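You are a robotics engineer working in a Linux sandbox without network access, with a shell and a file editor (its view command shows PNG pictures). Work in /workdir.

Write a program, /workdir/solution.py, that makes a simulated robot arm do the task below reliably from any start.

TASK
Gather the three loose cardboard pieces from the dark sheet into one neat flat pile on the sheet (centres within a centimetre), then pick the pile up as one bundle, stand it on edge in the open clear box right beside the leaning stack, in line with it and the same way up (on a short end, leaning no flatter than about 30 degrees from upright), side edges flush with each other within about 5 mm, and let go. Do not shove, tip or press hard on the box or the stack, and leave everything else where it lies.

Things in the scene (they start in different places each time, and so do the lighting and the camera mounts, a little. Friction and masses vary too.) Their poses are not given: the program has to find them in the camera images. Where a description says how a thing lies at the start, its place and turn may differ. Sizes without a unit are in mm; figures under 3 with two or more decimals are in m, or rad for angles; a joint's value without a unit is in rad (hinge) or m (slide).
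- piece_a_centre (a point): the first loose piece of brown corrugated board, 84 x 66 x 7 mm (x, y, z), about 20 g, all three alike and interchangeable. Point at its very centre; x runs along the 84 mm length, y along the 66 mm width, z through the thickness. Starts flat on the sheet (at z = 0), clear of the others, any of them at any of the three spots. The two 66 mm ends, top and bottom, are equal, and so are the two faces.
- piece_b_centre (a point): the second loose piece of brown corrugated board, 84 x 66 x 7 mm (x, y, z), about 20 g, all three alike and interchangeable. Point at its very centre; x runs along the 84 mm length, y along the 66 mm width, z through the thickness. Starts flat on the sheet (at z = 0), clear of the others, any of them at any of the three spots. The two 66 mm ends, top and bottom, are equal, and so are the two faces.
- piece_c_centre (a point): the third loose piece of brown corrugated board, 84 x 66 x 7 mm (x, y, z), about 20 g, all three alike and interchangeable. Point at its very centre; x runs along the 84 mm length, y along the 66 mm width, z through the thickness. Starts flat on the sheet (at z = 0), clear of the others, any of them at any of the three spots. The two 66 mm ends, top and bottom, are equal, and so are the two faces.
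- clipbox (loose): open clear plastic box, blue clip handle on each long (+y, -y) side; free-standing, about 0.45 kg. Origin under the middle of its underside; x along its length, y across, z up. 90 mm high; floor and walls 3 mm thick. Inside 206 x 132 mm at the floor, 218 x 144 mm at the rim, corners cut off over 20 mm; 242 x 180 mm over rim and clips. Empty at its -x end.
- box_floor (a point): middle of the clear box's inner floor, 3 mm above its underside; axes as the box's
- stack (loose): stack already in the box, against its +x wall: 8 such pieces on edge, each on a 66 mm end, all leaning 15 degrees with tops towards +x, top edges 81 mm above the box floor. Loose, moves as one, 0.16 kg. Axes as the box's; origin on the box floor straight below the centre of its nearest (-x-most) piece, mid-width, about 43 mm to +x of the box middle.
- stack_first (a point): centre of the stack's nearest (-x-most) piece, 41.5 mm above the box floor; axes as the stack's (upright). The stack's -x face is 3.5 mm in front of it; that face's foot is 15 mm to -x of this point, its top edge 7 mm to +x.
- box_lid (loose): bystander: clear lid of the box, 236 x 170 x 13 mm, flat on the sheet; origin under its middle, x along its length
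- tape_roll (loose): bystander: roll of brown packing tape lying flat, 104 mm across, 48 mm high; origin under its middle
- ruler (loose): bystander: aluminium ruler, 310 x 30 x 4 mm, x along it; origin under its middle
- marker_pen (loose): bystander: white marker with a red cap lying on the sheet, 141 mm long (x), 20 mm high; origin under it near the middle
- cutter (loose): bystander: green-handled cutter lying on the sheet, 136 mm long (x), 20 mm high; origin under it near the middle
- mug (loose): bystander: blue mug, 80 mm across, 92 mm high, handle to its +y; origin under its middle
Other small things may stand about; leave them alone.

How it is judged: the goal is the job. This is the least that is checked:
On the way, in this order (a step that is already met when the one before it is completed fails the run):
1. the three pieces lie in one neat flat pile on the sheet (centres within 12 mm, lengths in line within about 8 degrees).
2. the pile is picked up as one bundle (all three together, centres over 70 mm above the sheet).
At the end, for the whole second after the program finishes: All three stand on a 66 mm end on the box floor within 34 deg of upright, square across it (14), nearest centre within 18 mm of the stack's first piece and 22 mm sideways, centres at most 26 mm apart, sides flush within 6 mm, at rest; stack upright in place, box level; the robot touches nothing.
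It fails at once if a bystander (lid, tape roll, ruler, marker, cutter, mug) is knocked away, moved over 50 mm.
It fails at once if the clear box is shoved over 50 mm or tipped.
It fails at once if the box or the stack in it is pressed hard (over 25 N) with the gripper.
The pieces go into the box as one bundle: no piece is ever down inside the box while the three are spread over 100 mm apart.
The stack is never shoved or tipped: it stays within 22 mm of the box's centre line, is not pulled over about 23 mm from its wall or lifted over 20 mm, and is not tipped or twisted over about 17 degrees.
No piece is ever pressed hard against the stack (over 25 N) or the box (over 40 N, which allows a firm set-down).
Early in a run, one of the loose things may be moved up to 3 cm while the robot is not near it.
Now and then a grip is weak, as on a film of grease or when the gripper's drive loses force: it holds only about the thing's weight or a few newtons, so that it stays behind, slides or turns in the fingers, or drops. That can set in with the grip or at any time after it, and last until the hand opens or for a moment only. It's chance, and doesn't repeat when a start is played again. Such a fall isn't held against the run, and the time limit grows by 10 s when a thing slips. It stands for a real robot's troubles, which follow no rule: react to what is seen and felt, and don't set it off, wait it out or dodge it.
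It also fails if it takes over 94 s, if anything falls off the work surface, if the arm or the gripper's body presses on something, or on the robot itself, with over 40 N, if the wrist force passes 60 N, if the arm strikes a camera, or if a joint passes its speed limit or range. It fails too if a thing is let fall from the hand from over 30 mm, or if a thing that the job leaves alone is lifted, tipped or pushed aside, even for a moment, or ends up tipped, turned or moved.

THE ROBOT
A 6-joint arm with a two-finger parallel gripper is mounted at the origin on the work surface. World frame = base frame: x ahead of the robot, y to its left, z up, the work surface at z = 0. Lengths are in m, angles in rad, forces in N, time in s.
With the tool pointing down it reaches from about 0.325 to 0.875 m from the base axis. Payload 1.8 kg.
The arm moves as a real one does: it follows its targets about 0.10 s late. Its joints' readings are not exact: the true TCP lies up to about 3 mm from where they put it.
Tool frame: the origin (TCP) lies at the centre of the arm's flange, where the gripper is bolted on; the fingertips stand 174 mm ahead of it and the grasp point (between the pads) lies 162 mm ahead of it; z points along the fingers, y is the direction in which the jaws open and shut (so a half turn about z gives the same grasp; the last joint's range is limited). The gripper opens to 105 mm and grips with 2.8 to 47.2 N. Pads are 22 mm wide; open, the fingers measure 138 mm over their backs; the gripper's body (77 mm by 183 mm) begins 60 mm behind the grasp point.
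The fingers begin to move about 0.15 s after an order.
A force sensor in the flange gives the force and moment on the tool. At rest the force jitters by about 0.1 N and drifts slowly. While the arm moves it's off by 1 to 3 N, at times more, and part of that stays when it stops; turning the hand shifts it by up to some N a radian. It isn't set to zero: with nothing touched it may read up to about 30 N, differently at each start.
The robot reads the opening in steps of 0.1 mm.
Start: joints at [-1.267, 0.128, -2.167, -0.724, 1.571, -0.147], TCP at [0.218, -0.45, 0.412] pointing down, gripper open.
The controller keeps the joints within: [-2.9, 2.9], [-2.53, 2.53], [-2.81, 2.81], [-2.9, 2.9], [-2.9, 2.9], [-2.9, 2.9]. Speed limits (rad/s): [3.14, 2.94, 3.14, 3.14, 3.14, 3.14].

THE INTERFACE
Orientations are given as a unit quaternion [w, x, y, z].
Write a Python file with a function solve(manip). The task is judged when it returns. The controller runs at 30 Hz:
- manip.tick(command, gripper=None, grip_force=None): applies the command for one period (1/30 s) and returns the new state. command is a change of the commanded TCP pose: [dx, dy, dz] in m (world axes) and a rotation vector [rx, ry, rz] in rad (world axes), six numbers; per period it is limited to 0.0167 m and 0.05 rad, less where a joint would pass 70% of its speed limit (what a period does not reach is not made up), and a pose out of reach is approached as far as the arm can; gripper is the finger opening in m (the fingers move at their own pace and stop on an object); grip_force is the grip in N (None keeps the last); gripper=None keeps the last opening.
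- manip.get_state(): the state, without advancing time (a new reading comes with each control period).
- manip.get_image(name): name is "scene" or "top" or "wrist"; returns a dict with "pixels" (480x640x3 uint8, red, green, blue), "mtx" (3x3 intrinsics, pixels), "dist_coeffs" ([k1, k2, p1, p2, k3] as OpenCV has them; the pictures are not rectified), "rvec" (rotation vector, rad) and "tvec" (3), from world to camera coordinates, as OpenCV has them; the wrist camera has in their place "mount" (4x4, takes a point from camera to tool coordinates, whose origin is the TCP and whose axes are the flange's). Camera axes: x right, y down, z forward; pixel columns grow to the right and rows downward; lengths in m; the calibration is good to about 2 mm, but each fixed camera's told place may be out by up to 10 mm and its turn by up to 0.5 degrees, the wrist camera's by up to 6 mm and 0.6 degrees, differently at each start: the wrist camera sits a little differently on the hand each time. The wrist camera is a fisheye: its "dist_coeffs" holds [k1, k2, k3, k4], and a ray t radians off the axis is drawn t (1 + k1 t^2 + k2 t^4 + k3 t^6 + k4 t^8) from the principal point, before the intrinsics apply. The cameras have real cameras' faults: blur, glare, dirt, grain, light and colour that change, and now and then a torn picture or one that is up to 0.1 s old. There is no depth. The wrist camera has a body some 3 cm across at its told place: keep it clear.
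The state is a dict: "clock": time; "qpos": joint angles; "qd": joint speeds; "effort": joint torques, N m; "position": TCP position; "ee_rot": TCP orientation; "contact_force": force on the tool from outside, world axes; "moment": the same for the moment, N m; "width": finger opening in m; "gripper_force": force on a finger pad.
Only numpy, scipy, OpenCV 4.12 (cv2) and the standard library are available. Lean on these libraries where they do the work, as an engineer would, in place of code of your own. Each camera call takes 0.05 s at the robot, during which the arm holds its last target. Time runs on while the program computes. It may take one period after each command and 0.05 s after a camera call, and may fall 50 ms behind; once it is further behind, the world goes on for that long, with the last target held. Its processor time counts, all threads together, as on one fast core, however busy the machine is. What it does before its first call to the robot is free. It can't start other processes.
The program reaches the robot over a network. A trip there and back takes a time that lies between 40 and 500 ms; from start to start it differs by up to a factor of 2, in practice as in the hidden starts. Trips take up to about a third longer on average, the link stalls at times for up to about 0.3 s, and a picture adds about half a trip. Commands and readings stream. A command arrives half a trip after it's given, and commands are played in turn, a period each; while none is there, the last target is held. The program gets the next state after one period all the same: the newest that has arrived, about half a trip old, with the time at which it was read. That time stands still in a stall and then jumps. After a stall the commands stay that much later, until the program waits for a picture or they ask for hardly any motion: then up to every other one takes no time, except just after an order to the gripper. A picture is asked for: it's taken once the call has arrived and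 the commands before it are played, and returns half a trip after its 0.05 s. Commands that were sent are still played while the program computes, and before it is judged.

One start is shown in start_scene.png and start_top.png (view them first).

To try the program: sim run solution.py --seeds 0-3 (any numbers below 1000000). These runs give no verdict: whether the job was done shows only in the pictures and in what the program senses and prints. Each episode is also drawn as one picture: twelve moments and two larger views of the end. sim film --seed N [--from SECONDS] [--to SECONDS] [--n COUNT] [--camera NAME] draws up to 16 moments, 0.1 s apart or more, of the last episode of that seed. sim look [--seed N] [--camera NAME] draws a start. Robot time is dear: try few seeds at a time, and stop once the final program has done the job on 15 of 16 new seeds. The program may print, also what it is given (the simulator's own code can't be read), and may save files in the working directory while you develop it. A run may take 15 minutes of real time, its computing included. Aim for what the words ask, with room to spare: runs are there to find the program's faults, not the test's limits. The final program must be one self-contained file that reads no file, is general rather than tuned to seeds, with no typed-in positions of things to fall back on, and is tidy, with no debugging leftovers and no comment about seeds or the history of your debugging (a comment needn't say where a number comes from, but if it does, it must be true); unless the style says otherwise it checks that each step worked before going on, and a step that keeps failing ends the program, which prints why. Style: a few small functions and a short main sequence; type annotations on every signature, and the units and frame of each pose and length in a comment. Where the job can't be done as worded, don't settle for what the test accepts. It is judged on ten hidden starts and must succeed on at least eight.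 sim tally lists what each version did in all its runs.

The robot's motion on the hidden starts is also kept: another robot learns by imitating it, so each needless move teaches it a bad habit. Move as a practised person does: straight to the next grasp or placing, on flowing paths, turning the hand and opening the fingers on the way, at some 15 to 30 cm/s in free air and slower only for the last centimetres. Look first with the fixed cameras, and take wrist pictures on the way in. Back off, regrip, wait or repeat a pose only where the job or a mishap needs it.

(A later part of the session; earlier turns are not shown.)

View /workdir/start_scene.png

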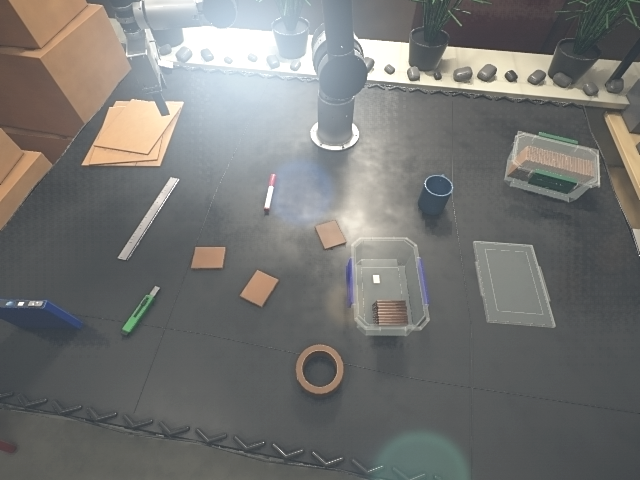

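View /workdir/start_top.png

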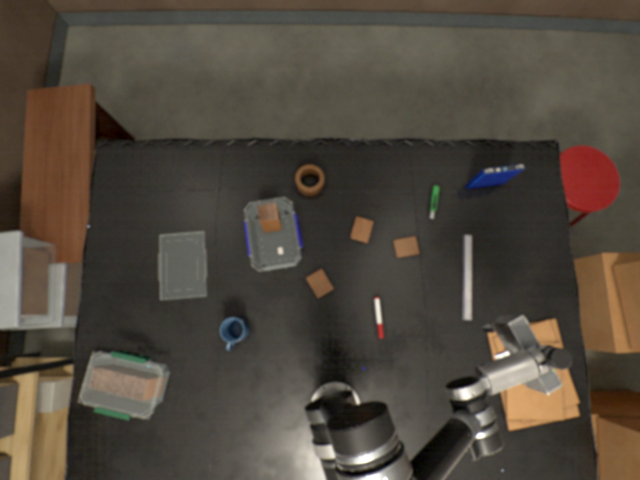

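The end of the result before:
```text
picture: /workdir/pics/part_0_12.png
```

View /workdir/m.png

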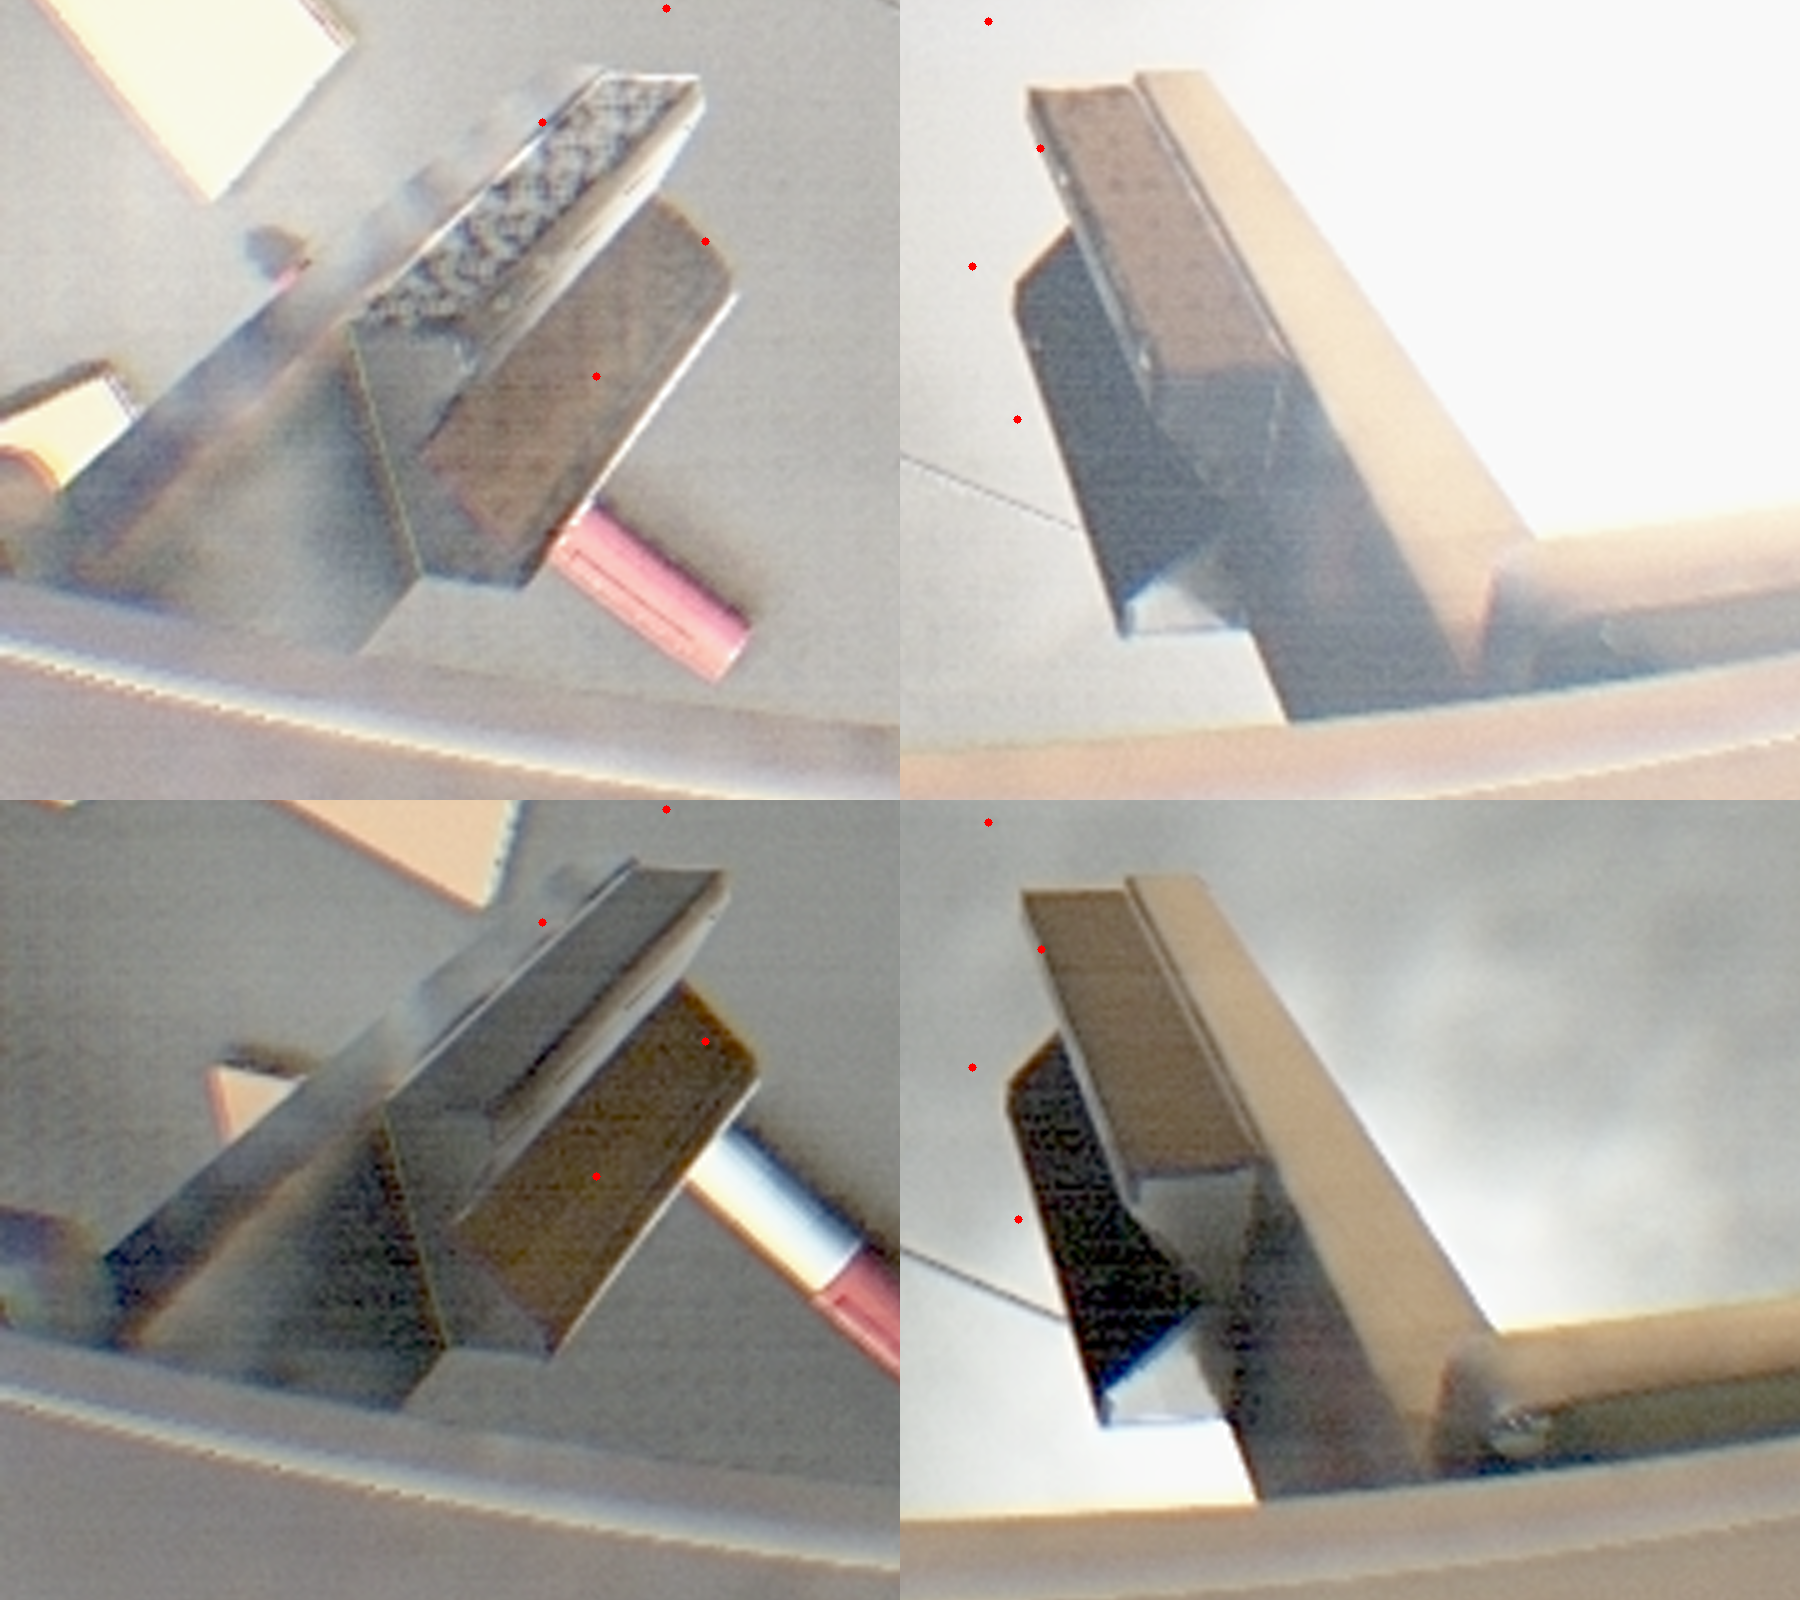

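```bash
cd /workdir; cat > fing.py <<'E'
# mean finger picture over the starts, aligned per finger, to read off the outline
import pickle,cv2,numpy as np
ims=[pickle.load(open(f'data/s_{s}.pkl','rb'))[2][1] for s in range(16)]
K=np.array(ims[0]['mtx']);D=np.array(ims[0]['dist_coeffs']);M=np.array(ims[0]['mount'])
KN=np.array([[419,0,400],[0,419,280],[0,0,1.]])
mp=cv2.fisheye.initUndistortRectifyMap(K,D,np.eye(3),KN,(800,560),cv2.CV_32FC1)
def gm(im):
    g=cv2.GaussianBlur(np.log(cv2.remap(im['pixels'][...,1],*mp,cv2.INTER_LINEAR).astype('f4')+10),(0,0),.8)
    return np.tanh(np.hypot(cv2.Sobel(g,-1,1,0),cv2.Sobel(g,-1,0,1))*2)
G=[gm(i) for i in ims]
out=[];SH=[]
for (x0,x1) in ((130,240),(455,565)):
    y0,y1=320,430; ref=G[13][y0:y1,x0:x1]
    for it in range(3):
        sh=[]
        for g in G:
            r=cv2.resize(cv2.matchTemplate(g[y0-20:y1+20,x0-20:x1+20],ref,cv2.TM_CCOEFF_NORMED),None,fx=5,fy=5,interpolation=cv2.INTER_CUBIC)
            sh.append((np.array(cv2.minMaxLoc(r)[3])-2)/5-20)
        sh=np.array(sh);sh-=sh.mean(0)
        ref=np.mean([cv2.getRectSubPix(g,(110,110),((x0+x1-1)/2+s[0],(y0+y1-1)/2+s[1])) for g,s in zip(G,sh)],0)
    SH.append(sh)
    big=cv2.cvtColor(cv2.resize((ref*255).astype('u1'),None,fx=8,fy=8,interpolation=cv2.INTER_CUBIC),cv2.COLOR_GRAY2BGR)
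    P=np.array([[x,y,z] for x in(-.011,.011) for y in (-.0527,.0527,-.069,.069) for z in (.174,.150)])
    c=(P-M[:3,3])@M[:3,:3]@KN.T; uv=c[:,:2]/c[:,2:]
    for u in uv: cv2.circle(big,tuple(((u-[x0,y0]+.5)*8).astype(int)),4,(0,0,255),-1)
    out.append(big)
print(np.hstack(SH).round(1))
cv2.imwrite('m.png',np.hstack(out))
E
python fing.py
```

View /workdir/m.png

```text
[[  4.4   8.8   5.7   5.7]
 [ -9.6   4.  -11.1   4.5]
 [  7.    5.5   0.9   7.5]
 [ -1.8  -0.7   2.5  -1.5]
 [  6.4  -9.4  -1.3 -10.5]
 [  5.  -16.8   4.7 -16.1]
 [ -0.2   3.5   7.9   1.7]
 [ -4.   -0.2  -3.7  -1.1]
 [ -4.   -0.2  -5.3   2.9]
 [  6.2  -1.7   7.9  -2.3]
 [ -4.    2.8 -13.1   2.7]
 [ 10.2   6.4   2.9   7.3]
 [ -6.4  -4.2   1.5  -4.3]
 [  5.6  -0.5  10.3  -0.3]
 [  3.4   5.2   3.9   3.7]
 [-18.8  -2.2 -13.1  -0.3]]
```

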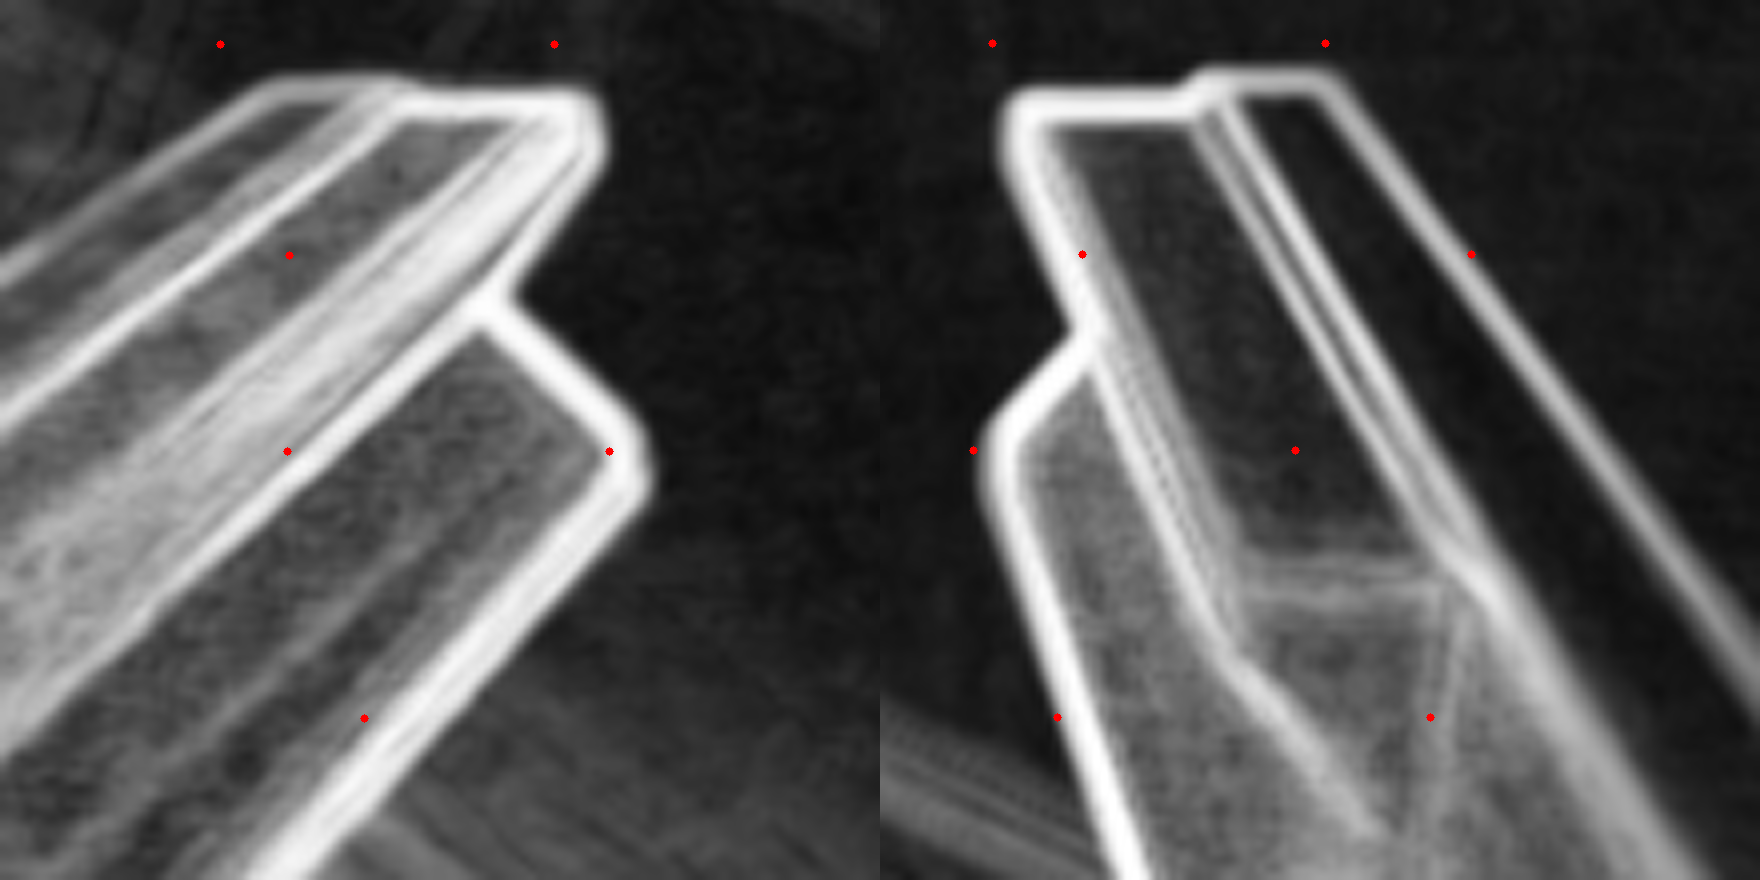

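```bash
cd /workdir; cat > per.py <<'E'
from __future__ import annotations

from dataclasses import dataclass
from itertools import product
from typing import Any, Callable

import cv2
import numpy as np
from scipy.spatial.transform import Rotation

Array = np.ndarray
cv2.setNumThreads(1)

LENGTH, WIDTH, THICK = 0.084, 0.066, 0.007
LEAN = np.radians(15)
FLOOR = 0.003
CELL = 0.004
MAP_ORIGIN, MAP_SIZE = np.array([0.1, -0.7]), (220, 350)


def transform(poses: Array) -> Array:
    """Poses (..., [x, y, z, yaw, pitch]) as 4x4 matrices; pitch is about the turned y axis."""
    poses = np.asarray(poses, float)
    out = np.tile(np.eye(4), poses.shape[:-1] + (1, 1))
    out[..., :3, :3] = Rotation.from_euler("ZY", poses[..., 3:]).as_matrix()
    out[..., :3, 3] = poses[..., :3]
    return out


@dataclass
class View:
    colour: Array
    lens: Array
    to_camera: Array

    def project(self, points: Array) -> Array:
        matrix = self.lens @ self.to_camera[:3]
        rays = points @ matrix[:, :3].T + matrix[:, 3]
        return (rays[..., :2] / np.maximum(rays[..., 2:], 1e-3)).astype(np.float32)

    def plan(self, height: float) -> Array:
        cells = np.array([[CELL, 0, MAP_ORIGIN[0]], [0, CELL, MAP_ORIGIN[1]], [0, 0, height], [0, 0, 1]])
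        return cv2.warpPerspective(cv2.GaussianBlur(self.colour,(0,0),1), self.lens @ self.to_camera[:3] @ cells, MAP_SIZE,
                                   flags=cv2.INTER_LINEAR | cv2.WARP_INVERSE_MAP, borderMode=cv2.BORDER_REPLICATE)

CHANNELS = np.array([[0.35, 0.5, 0.15], [1.0, 0.0, -1.0], [0.0, -1.0, 1.0]])
MAPS={}
def make_view(im, to_camera):
    lens=np.array(im['mtx'],float); d=np.array(im['dist_coeffs'],float)
    wide=lens+[[0,0,80],[0,0,40],[0,0,0]]
    key=(lens.tobytes(),d.tobytes())
    if key not in MAPS: MAPS[key]=(cv2.fisheye if 'mount' in im else cv2).initUndistortRectifyMap(lens,d,np.eye(3),wide,(800,560),cv2.CV_16SC2)
    px=cv2.remap(im['pixels'],*MAPS[key],cv2.INTER_LINEAR,borderMode=cv2.BORDER_REPLICATE)
    v=View(cv2.transform(px.astype(np.float32),CHANNELS),wide,to_camera); v.px=px
    return v
def fixed_view(im):
    T=np.eye(4);T[:3,:3]=Rotation.from_rotvec(im['rvec']).as_matrix();T[:3,3]=im['tvec']
    return make_view(im,T)
def tool(s):
    T=np.eye(4);T[:3,:3]=Rotation.from_quat(s['ee_rot'],scalar_first=True).as_matrix();T[:3,3]=s['position'];return T


@dataclass
class Shape:
    edges: Callable   # (view, pose) -> (E,2,3)
    cue: tuple

def place(points, poses):
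    T=transform(poses)
    return np.einsum('...ij,nj->...ni',T[...,:3,:3],points.reshape(-1,3))+T[...,None,:3,3]

def outline(view, corners, pose):
    hull=cv2.convexHull(view.project(place(corners,pose)),returnPoints=False).ravel()
    return np.stack([corners[hull],corners[np.roll(hull,-1)]],1)

def contrast(view, edges, poses, gap, cue, n=8):
    """(K,E)"""
    ends=view.project(place(edges,poses)).reshape(len(poses),-1,2,1,2)
    a,b=ends[:,:,0],ends[:,:,1]
    along=b-a
    length=np.linalg.norm(along,axis=-1,keepdims=True)+1e-6
    inward=along[...,::-1]*np.float32([-1,1])/length*np.float32(gap)
    pts=a+along*np.linspace(.08,.92,n,dtype=np.float32)[:,None]
    x,y,w,h=cv2.boundingRect(ends.reshape(-1,2).clip(0,[799,559]).astype(np.int32))
    pad=int(3*gap)+2; x0,y0=max(x-pad,0),max(y-pad,0)
    patch=cv2.GaussianBlur(view.colour[y0:y+h+pad,x0:x+w+pad,:2],(0,0),.6*gap)
    pts=pts-np.float32([x0,y0])
    sample=lambda p:cv2.remap(patch,p.reshape(len(poses),-1,2),None,cv2.INTER_LINEAR,borderMode=cv2.BORDER_REPLICATE)
    d=(sample(pts+inward)-sample(pts-inward))
    return cue(d[...,0],d[...,1]).reshape(len(poses),-1,n).mean(-1), length[...,0,0]

def soft(x,c): return x/(np.abs(x)+c)
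piece_cue=lambda b,w: soft(np.maximum(b,-0.)+np.maximum(w,0)+.2*np.minimum(b,0),30)
stack_cue=lambda b,w: soft(w+.3*np.abs(b),20)
finger_cue=lambda b,w: soft(-b,15)

def fit(view, edges, cue, pose, reach, step, finest=1.2):
    """reach: 5-vector; step in m"""
    pose=np.array(pose,float); reach=np.array(reach,float)
    scale=view.lens[0,0]/(view.to_camera@transform(pose)@np.r_[edges.mean((0,1)),1])[2]
    steps=step*np.array([1,1,2.5,25,40])
    counts=np.ceil(reach/steps).astype(int)
    while True:
        grid=np.stack(np.meshgrid(*[np.arange(-c,c+1) for c in counts]),-1).reshape(-1,5)
        poses=pose+grid*steps
        sides,length=contrast(view,edges,poses,max(finest,step*scale*.9),cue)
        w=np.sqrt(length); total=(sides*w).sum(1)/w.sum(1)
        k=total.argmax(); pose=poses[k]
        if step*scale<.3: return pose,total[k],sides[k]
        step/=2; steps/=2; counts=np.where(reach>0,2 if np.count_nonzero(reach)<4 else 1,0)

PIECE=np.array([[x*LENGTH/2,y*WIDTH/2,0] for x,y in product((-1,1),(-1,1))])
STACK=np.array([[x+dx,y*WIDTH/2,z] for (x,z),dx,y in product(((-.0143,.004),(.0071,.0835)),(0,.058),(-1,1))])
CLIPS=np.array([[[-.043+x,y*w,.08] for x in np.linspace(-.04,.04,5) for w in(.074,.080,.086,.092)] for y in (-1,1)])

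def warm_spots(view,height,count):
    warm=view.plan(height)[...,1]
    blob=cv2.GaussianBlur(warm,(0,0),5)-cv2.GaussianBlur(warm,(0,0),12)
    rows,cols=np.nonzero(blob==cv2.dilate(blob,np.ones((13,13))))
    xy=np.c_[cols,rows]*CELL+MAP_ORIGIN
    r=np.linalg.norm(xy,axis=1)
    order=[i for i in np.argsort(-blob[rows,cols]) if .3<r[i]<.85]
    return xy[order[:count]]

def find_stack(views):
    spots=np.vstack([warm_spots(v,.06,10) for v in views])
    best=[]
    yaws=np.radians(np.arange(0,360,5))
    poses=np.array([[x-.025*np.cos(a),y-.025*np.sin(a),0,a,0] for x,y in spots for a in yaws])
    blue=0
    for v in views:
        b=cv2.GaussianBlur(v.colour[...,2],(0,0),1.2); b=b-cv2.blur(b,(25,25))
        blue=blue+cv2.remap(b,v.project(place(CLIPS,poses)),None,cv2.INTER_LINEAR).reshape(len(poses),2,5,4).max(-1).mean(-1)
    sc=blue.min(1); k=sc.argmax()
    return poses[k],sc[k],np.sort(sc.reshape(len(spots),-1).max(1))[::-1][:4]

def draw(v,edges,pose,img,col=(0,255,0),z=1,o=(0,0)):
    for a,b in v.project(place(edges,pose)).reshape(-1,2,2):
        cv2.line(img,tuple((((a-o+.5)*z-.5)*16).astype(int)),tuple((((b-o+.5)*z-.5)*16).astype(int)),col,1,cv2.LINE_AA,4)
def crop(v,edges,pose,half,z):
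    c=v.project(place(edges,pose)).mean(0).round().astype(int); o=c-half
    img=cv2.resize(cv2.getRectSubPix(v.px,(2*half+1,2*half+1),tuple(map(float,c)))[...,::-1],None,fx=z,fy=z,interpolation=cv2.INTER_CUBIC).copy()
    draw(v,edges,pose,img,z=z,o=o); return img
E
cat > t1.py <<'E'
from per import *
import pickle,time
np.set_printoptions(precision=3,suppress=True,linewidth=170)
tiles=[]
for s in range(16):
    ims=pickle.load(open(f'data/s_{s}.pkl','rb'))
    t=time.process_time()
    V=[fixed_view(i[1]) for i in ims[:2]]
    p,sc,al=find_stack(V)
    F=[]
    for v in V:
        q,_,_=fit(v,outline(v,STACK,p),stack_cue,p,[.025,.025,0,.1,0],.005)
        e=outline(v,STACK,q); q,a,b=fit(v,e,stack_cue,q,[.003,.003,0,.05,0],.002); F.append((q,a)); tiles.append(crop(v,e,q,29,4))
    print(s,p[[0,1,3]],al,*[(q[[0,1,3]],round(float(a),2)) for q,a in F],round(time.process_time()-t,2))
    t=time.process_time()
    spots=[]
    for xy in np.vstack([warm_spots(v,.007,8) for v in V]):
        if all(np.linalg.norm(xy-o)>.03 for o in spots) and np.linalg.norm(xy-p[:2])>.11: spots.append(xy)
    res=[]
    for xy in spots:
        g=np.r_[xy,.007,0,0]
        r=[fit(v,outline(v,PIECE,g),piece_cue,g,[.018,.018,0,1.5,0],.006) for v in V]
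        res.append((round(float(sum(x[2].min() for x in r)),2),[round(float(x[2].min()),2) for x in r],r[0][0][[0,1,3]],(r[0][0]-r[1][0])[[0,1,3]]))
    res.sort(key=lambda r:-r[0])
    for r in res[:4]: print('    ',*r)
    print('    t',len(spots),round(time.process_time()-t,2))
cv2.imwrite('m.png',np.vstack([np.hstack(tiles[i:i+8]) for i in range(0,32,8)]))
E
OMP_NUM_THREADS=1 python t1.py
```

View /workdir/m.png

```text
0 [0.532 0.266 0.611] [81.889 78.447 11.287 10.793] (array([0.53 , 0.263, 0.533]), 0.58) (array([0.549, 0.263, 0.517]), 0.71) 0.08
     1.51 [0.76, 0.76] [ 0.451 -0.247 -0.431] [-0.015 -0.004  0.   ]
     1.5 [0.76, 0.74] [ 0.612 -0.116 -0.469] [-0.015 -0.002  0.019]
     1.32 [0.55, 0.78] [ 0.443 -0.068 -0.675] [-0.017 -0.002  0.019]
     0.43 [0.19, 0.24] [ 0.21  -0.592 -1.181] [-0.002 -0.016 -1.294]
    t 10 0.15
1 [0.623 0.252 0.175] [76.836 63.786  8.33   8.032] (array([0.646, 0.241, 0.146]), 0.62) (array([0.635, 0.255, 0.175]), 0.65) 0.08
     1.59 [0.83, 0.76] [ 0.503 -0.317 -1.312] [ 0.017 -0.012  0.   ]
     1.59 [0.83, 0.76] [ 0.467 -0.042  0.056] [ 0.016 -0.013  0.   ]
     1.58 [0.82, 0.76] [ 0.653 -0.231 -0.956] [ 0.016 -0.013 -0.019]
     0.48 [0.17, 0.31] [ 0.254 -0.694  1.462] [0.016 0.031 2.85 ]
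    t 9 0.13
2 [0.592 0.25  0.611] [108.06   97.579  13.463  12.828] (array([0.588, 0.25 , 0.58 ]), 0.58) (array([0.602, 0.245, 0.58 ]), 0.73) 0.07
     1.62 [0.83, 0.8] [ 0.455 -0.241 -1.519] [-0.007  0.012  0.   ]
     1.55 [0.8, 0.75] [ 0.611 -0.123 -0.487] [-0.01   0.01   0.019]
     1.49 [0.74, 0.74] [ 0.441 -0.055 -0.356] [-0.008  0.009  0.   ]
     0.51 [0.22, 0.29] [ 0.23  -0.572 -1.069] [ 0.011  0.005 -1.181]
    t 9 0.13
3 [0.577 0.355 0.349] [89.588 81.432 10.508 10.136] (array([0.572, 0.355, 0.255]), 0.56) (array([0.573, 0.35 , 0.224]), 0.74) 0.07
     1.6 [0.82, 0.78] [ 0.623 -0.096 -1.35 ] [ 0.001  0.009 -0.019]
     1.57 [0.81, 0.76] [ 0.426 -0.233  1.537] [ 0.003  0.009 -0.019]
     1.52 [0.76, 0.76] [ 0.484 -0.063  0.037] [0.002 0.009 0.   ]
     0.56 [0.25, 0.31] [ 0.232 -0.587 -1.069] [ 0.025  0.005 -1.237]
    t 10 0.14
4 [0.589 0.276 0.698] [102.484 100.936  13.481  13.089] (array([0.594, 0.268, 0.589]), 0.57) (array([0.596, 0.263, 0.573]), 0.75) 0.07
     1.58 [0.8, 0.78] [ 0.649 -0.253 -0.019] [ 0.006 -0.003  0.019]
     1.57 [0.82, 0.75] [ 0.509 -0.175  0.937] [ 0.001 -0.005  0.   ]
     1.56 [0.82, 0.74] [ 0.359 -0.322 -1.312] [ 0.001 -0.008  0.019]
     0.62 [0.22, 0.4] [ 0.22  -0.591 -1.069] [ 0.009 -0.019 -1.369]
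    t 9 0.12
5 [0.576 0.386 0.262] [72.303 64.478 12.173 11.245] (array([0.576, 0.382, 0.29 ]), 0.63) (array([0.577, 0.384, 0.262]), 0.69) 0.06
     1.61 [0.82, 0.79] [ 0.54  -0.056  1.144] [ 0.004 -0.004  0.   ]
     1.6 [0.82, 0.78] [ 0.433  0.007 -1.519] [ 0.002 -0.005  0.019]
     1.57 [0.82, 0.76] [ 0.477 -0.284 -0.375] [ 0.005 -0.007 -0.   ]
     0.62 [0.26, 0.36] [ 0.229 -0.593 -1.087] [ 0.02  -0.025 -1.237]
    t 8 0.11
6 [0.616 0.254 0.262] [81.96  80.553 15.901 13.918] (array([0.61 , 0.255, 0.212]), 0.54) (array([0.605, 0.25 , 0.199]), 0.71) 0.07
     1.51 [0.73, 0.78] [ 0.633 -0.171  0.094] [ 0.008  0.003 -0.019]
     1.5 [0.72, 0.78] [ 0.456 -0.063 -1.05 ] [0.008 0.004 0.   ]
     1.29 [0.51, 0.77] [ 0.476 -0.259  0.506] [0.008 0.004 0.019]
     0.28 [0.25, 0.03] [ 0.233 -0.59  -1.031] [ 0.022 -0.003 -1.256]
    t 9 0.13
7 [0.569 0.256 0.698] [98.445 79.171 12.087 10.642] (array([0.564, 0.256, 0.589]), 0.49) (array([0.568, 0.248, 0.604]), 0.75) 0.06
     1.52 [0.77, 0.75] [ 0.434 -0.241 -0.281] [-0.007  0.006  0.   ]
     1.5 [0.76, 0.74] [ 0.624 -0.142 -0.131] [-0.006  0.006  0.   ]
     1.47 [0.68, 0.79] [ 0.447 -0.03  -0.319] [-0.006  0.007  0.   ]
     0.6 [0.25, 0.35] [ 0.221 -0.58  -1.05 ] [ 0.001  0.003 -1.369]
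    t 8 0.12
8 [0.591 0.296 0.175] [75.85  64.34   8.835  8.821] (array([0.591, 0.291, 0.253]), 0.59) (array([0.583, 0.291, 0.221]), 0.65) 0.07
     1.48 [0.74, 0.74] [ 0.605 -0.154 -1.013] [0.01  0.004 0.   ]
     1.43 [0.71, 0.72] [ 0.491 -0.253 -0.337] [0.011 0.004 0.019]
     0.81 [0.06, 0.74] [ 0.467 -0.078  1.294] [0.012 0.002 0.   ]
     0.57 [0.21, 0.36] [ 0.231 -0.589 -1.35 ] [ 0.014 -0.002 -1.838]
    t 10 0.14
9 [0.613 0.287 0.349] [72.017 68.206 14.145 13.807] (array([0.619, 0.299, 0.471]), 0.43) (array([0.639, 0.295, 0.458]), 0.64) 0.06
     1.35 [0.8, 0.56] [ 0.479 -0.219 -0.825] [-0.011  0.003  0.   ]
     1.27 [0.83, 0.44] [ 0.383 -0.304 -0.131] [-0.011  0.002  0.   ]
     1.24 [0.8, 0.44] [ 0.42  -0.004 -0.6  ] [-0.014  0.001  0.   ]
     0.52 [0.26, 0.27] [ 0.227 -0.579 -1.05 ] [ 0.004 -0.013 -1.088]
    t 12 0.17
10 [0.607 0.26  0.175] [108.433 100.702  11.918  11.71 ] (array([0.604, 0.26 , 0.175]), 0.57) (array([0.603, 0.252, 0.159]), 0.74) 0.07
     1.55 [0.81, 0.74] [ 0.619 -0.105 -0.262] [0.006 0.008 0.019]
     1.54 [0.81, 0.73] [ 0.453 -0.274 -0.262] [0.006 0.006 0.   ]
     1.47 [0.71, 0.77] [ 0.471 -0.061 -0.225] [0.005 0.008 0.   ]
     0.59 [0.19, 0.4] [ 0.23  -0.577 -1.125] [ 0.017 -0.005 -1.444]
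    t 8 0.12
11 [0.485 0.171 0.349] [45.175 44.847  8.231  7.832] (array([0.484, 0.168, 0.452]), 0.51) (array([0.481, 0.174, 0.427]), 0.49) 0.07
     1.29 [0.75, 0.54] [ 0.387 -0.16   0.394] [ 0.006 -0.005  0.019]
     1.08 [0.82, 0.26] [ 0.536 -0.257 -1.387] [ 0.01  -0.008  0.019]
     0.95 [0.79, 0.16] [ 0.416 -0.294  0.019] [ 0.009 -0.01   0.   ]
     0.68 [0.67, 0.01] [ 0.536 -0.252  1.725] [ 0.01  -0.014  1.575]
    t 12 0.18
12 [0.54  0.258 0.262] [90.415 89.52  11.184 10.326] (array([0.56 , 0.257, 0.324]), 0.5) (array([0.557, 0.264, 0.34 ]), 0.73) 0.07
     1.61 [0.82, 0.79] [ 0.474 -0.063  0.056] [ 0.007 -0.004  0.   ]
     1.61 [0.82, 0.79] [ 0.656 -0.136 -1.031] [ 0.007 -0.005  0.   ]
     1.58 [0.83, 0.75] [ 0.462 -0.281 -1.425] [ 0.008 -0.005 -0.019]
     0.55 [0.28, 0.27] [ 0.248 -0.728  1.5  ] [ 0.007  0.    -0.15 ]
    t 9 0.13
13 [0.557 0.331 0.349] [75.599 73.631 11.639 10.668] (array([0.563, 0.332, 0.365]), 0.64) (array([0.576, 0.34 , 0.365]), 0.67) 0.07
     1.6 [0.82, 0.78] [ 0.415 -0.158  1.537] [-0.011 -0.003  0.   ]
     1.6 [0.82, 0.78] [ 0.606 -0.033 -0.375] [-0.012 -0.004  0.   ]
     1.45 [0.68, 0.77] [0.411 0.084 0.431] [-0.011 -0.004  0.   ]
     0.21 [0.22, -0.01] [ 0.222 -0.586 -1.088] [ 0.002 -0.013 -1.35 ]
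    t 9 0.14
14 [0.605 0.249 0.436] [103.543  91.509  16.415  14.053] (array([0.602, 0.246, 0.436]), 0.61) (array([0.602, 0.249, 0.421]), 0.71) 0.07
     1.62 [0.82, 0.8] [ 0.622 -0.157 -0.45 ] [ 0.002 -0.002  0.   ]
     1.59 [0.8, 0.79] [ 0.423 -0.034 -0.6  ] [ 0.004 -0.001  0.019]
     1.58 [0.8, 0.78] [ 0.454 -0.252  0.619] [ 0.003 -0.001 -0.   ]
     0.32 [0.27, 0.05] [0.787 0.273 0.591] [0.    0.014 0.459]
    t 8 0.12
15 [0.604 0.194 0.262] [100.3    87.395  16.424  16.345] (array([0.599, 0.195, 0.29 ]), 0.48) (array([0.601, 0.199, 0.293]), 0.73) 0.06
     1.58 [0.78, 0.79] [ 0.647 -0.126 -1.05 ] [-0.001 -0.002 -0.019]
     1.56 [0.77, 0.79] [ 0.48  -0.053 -1.331] [ 0.001 -0.002 -0.019]
     1.52 [0.75, 0.77] [ 0.427 -0.325  0.469] [ 0.     0.002 -0.019]
     0.33 [0.16, 0.17] [ 0.244 -0.726  1.575] [-0.004  0.002 -0.019]
    t 9 0.13
```

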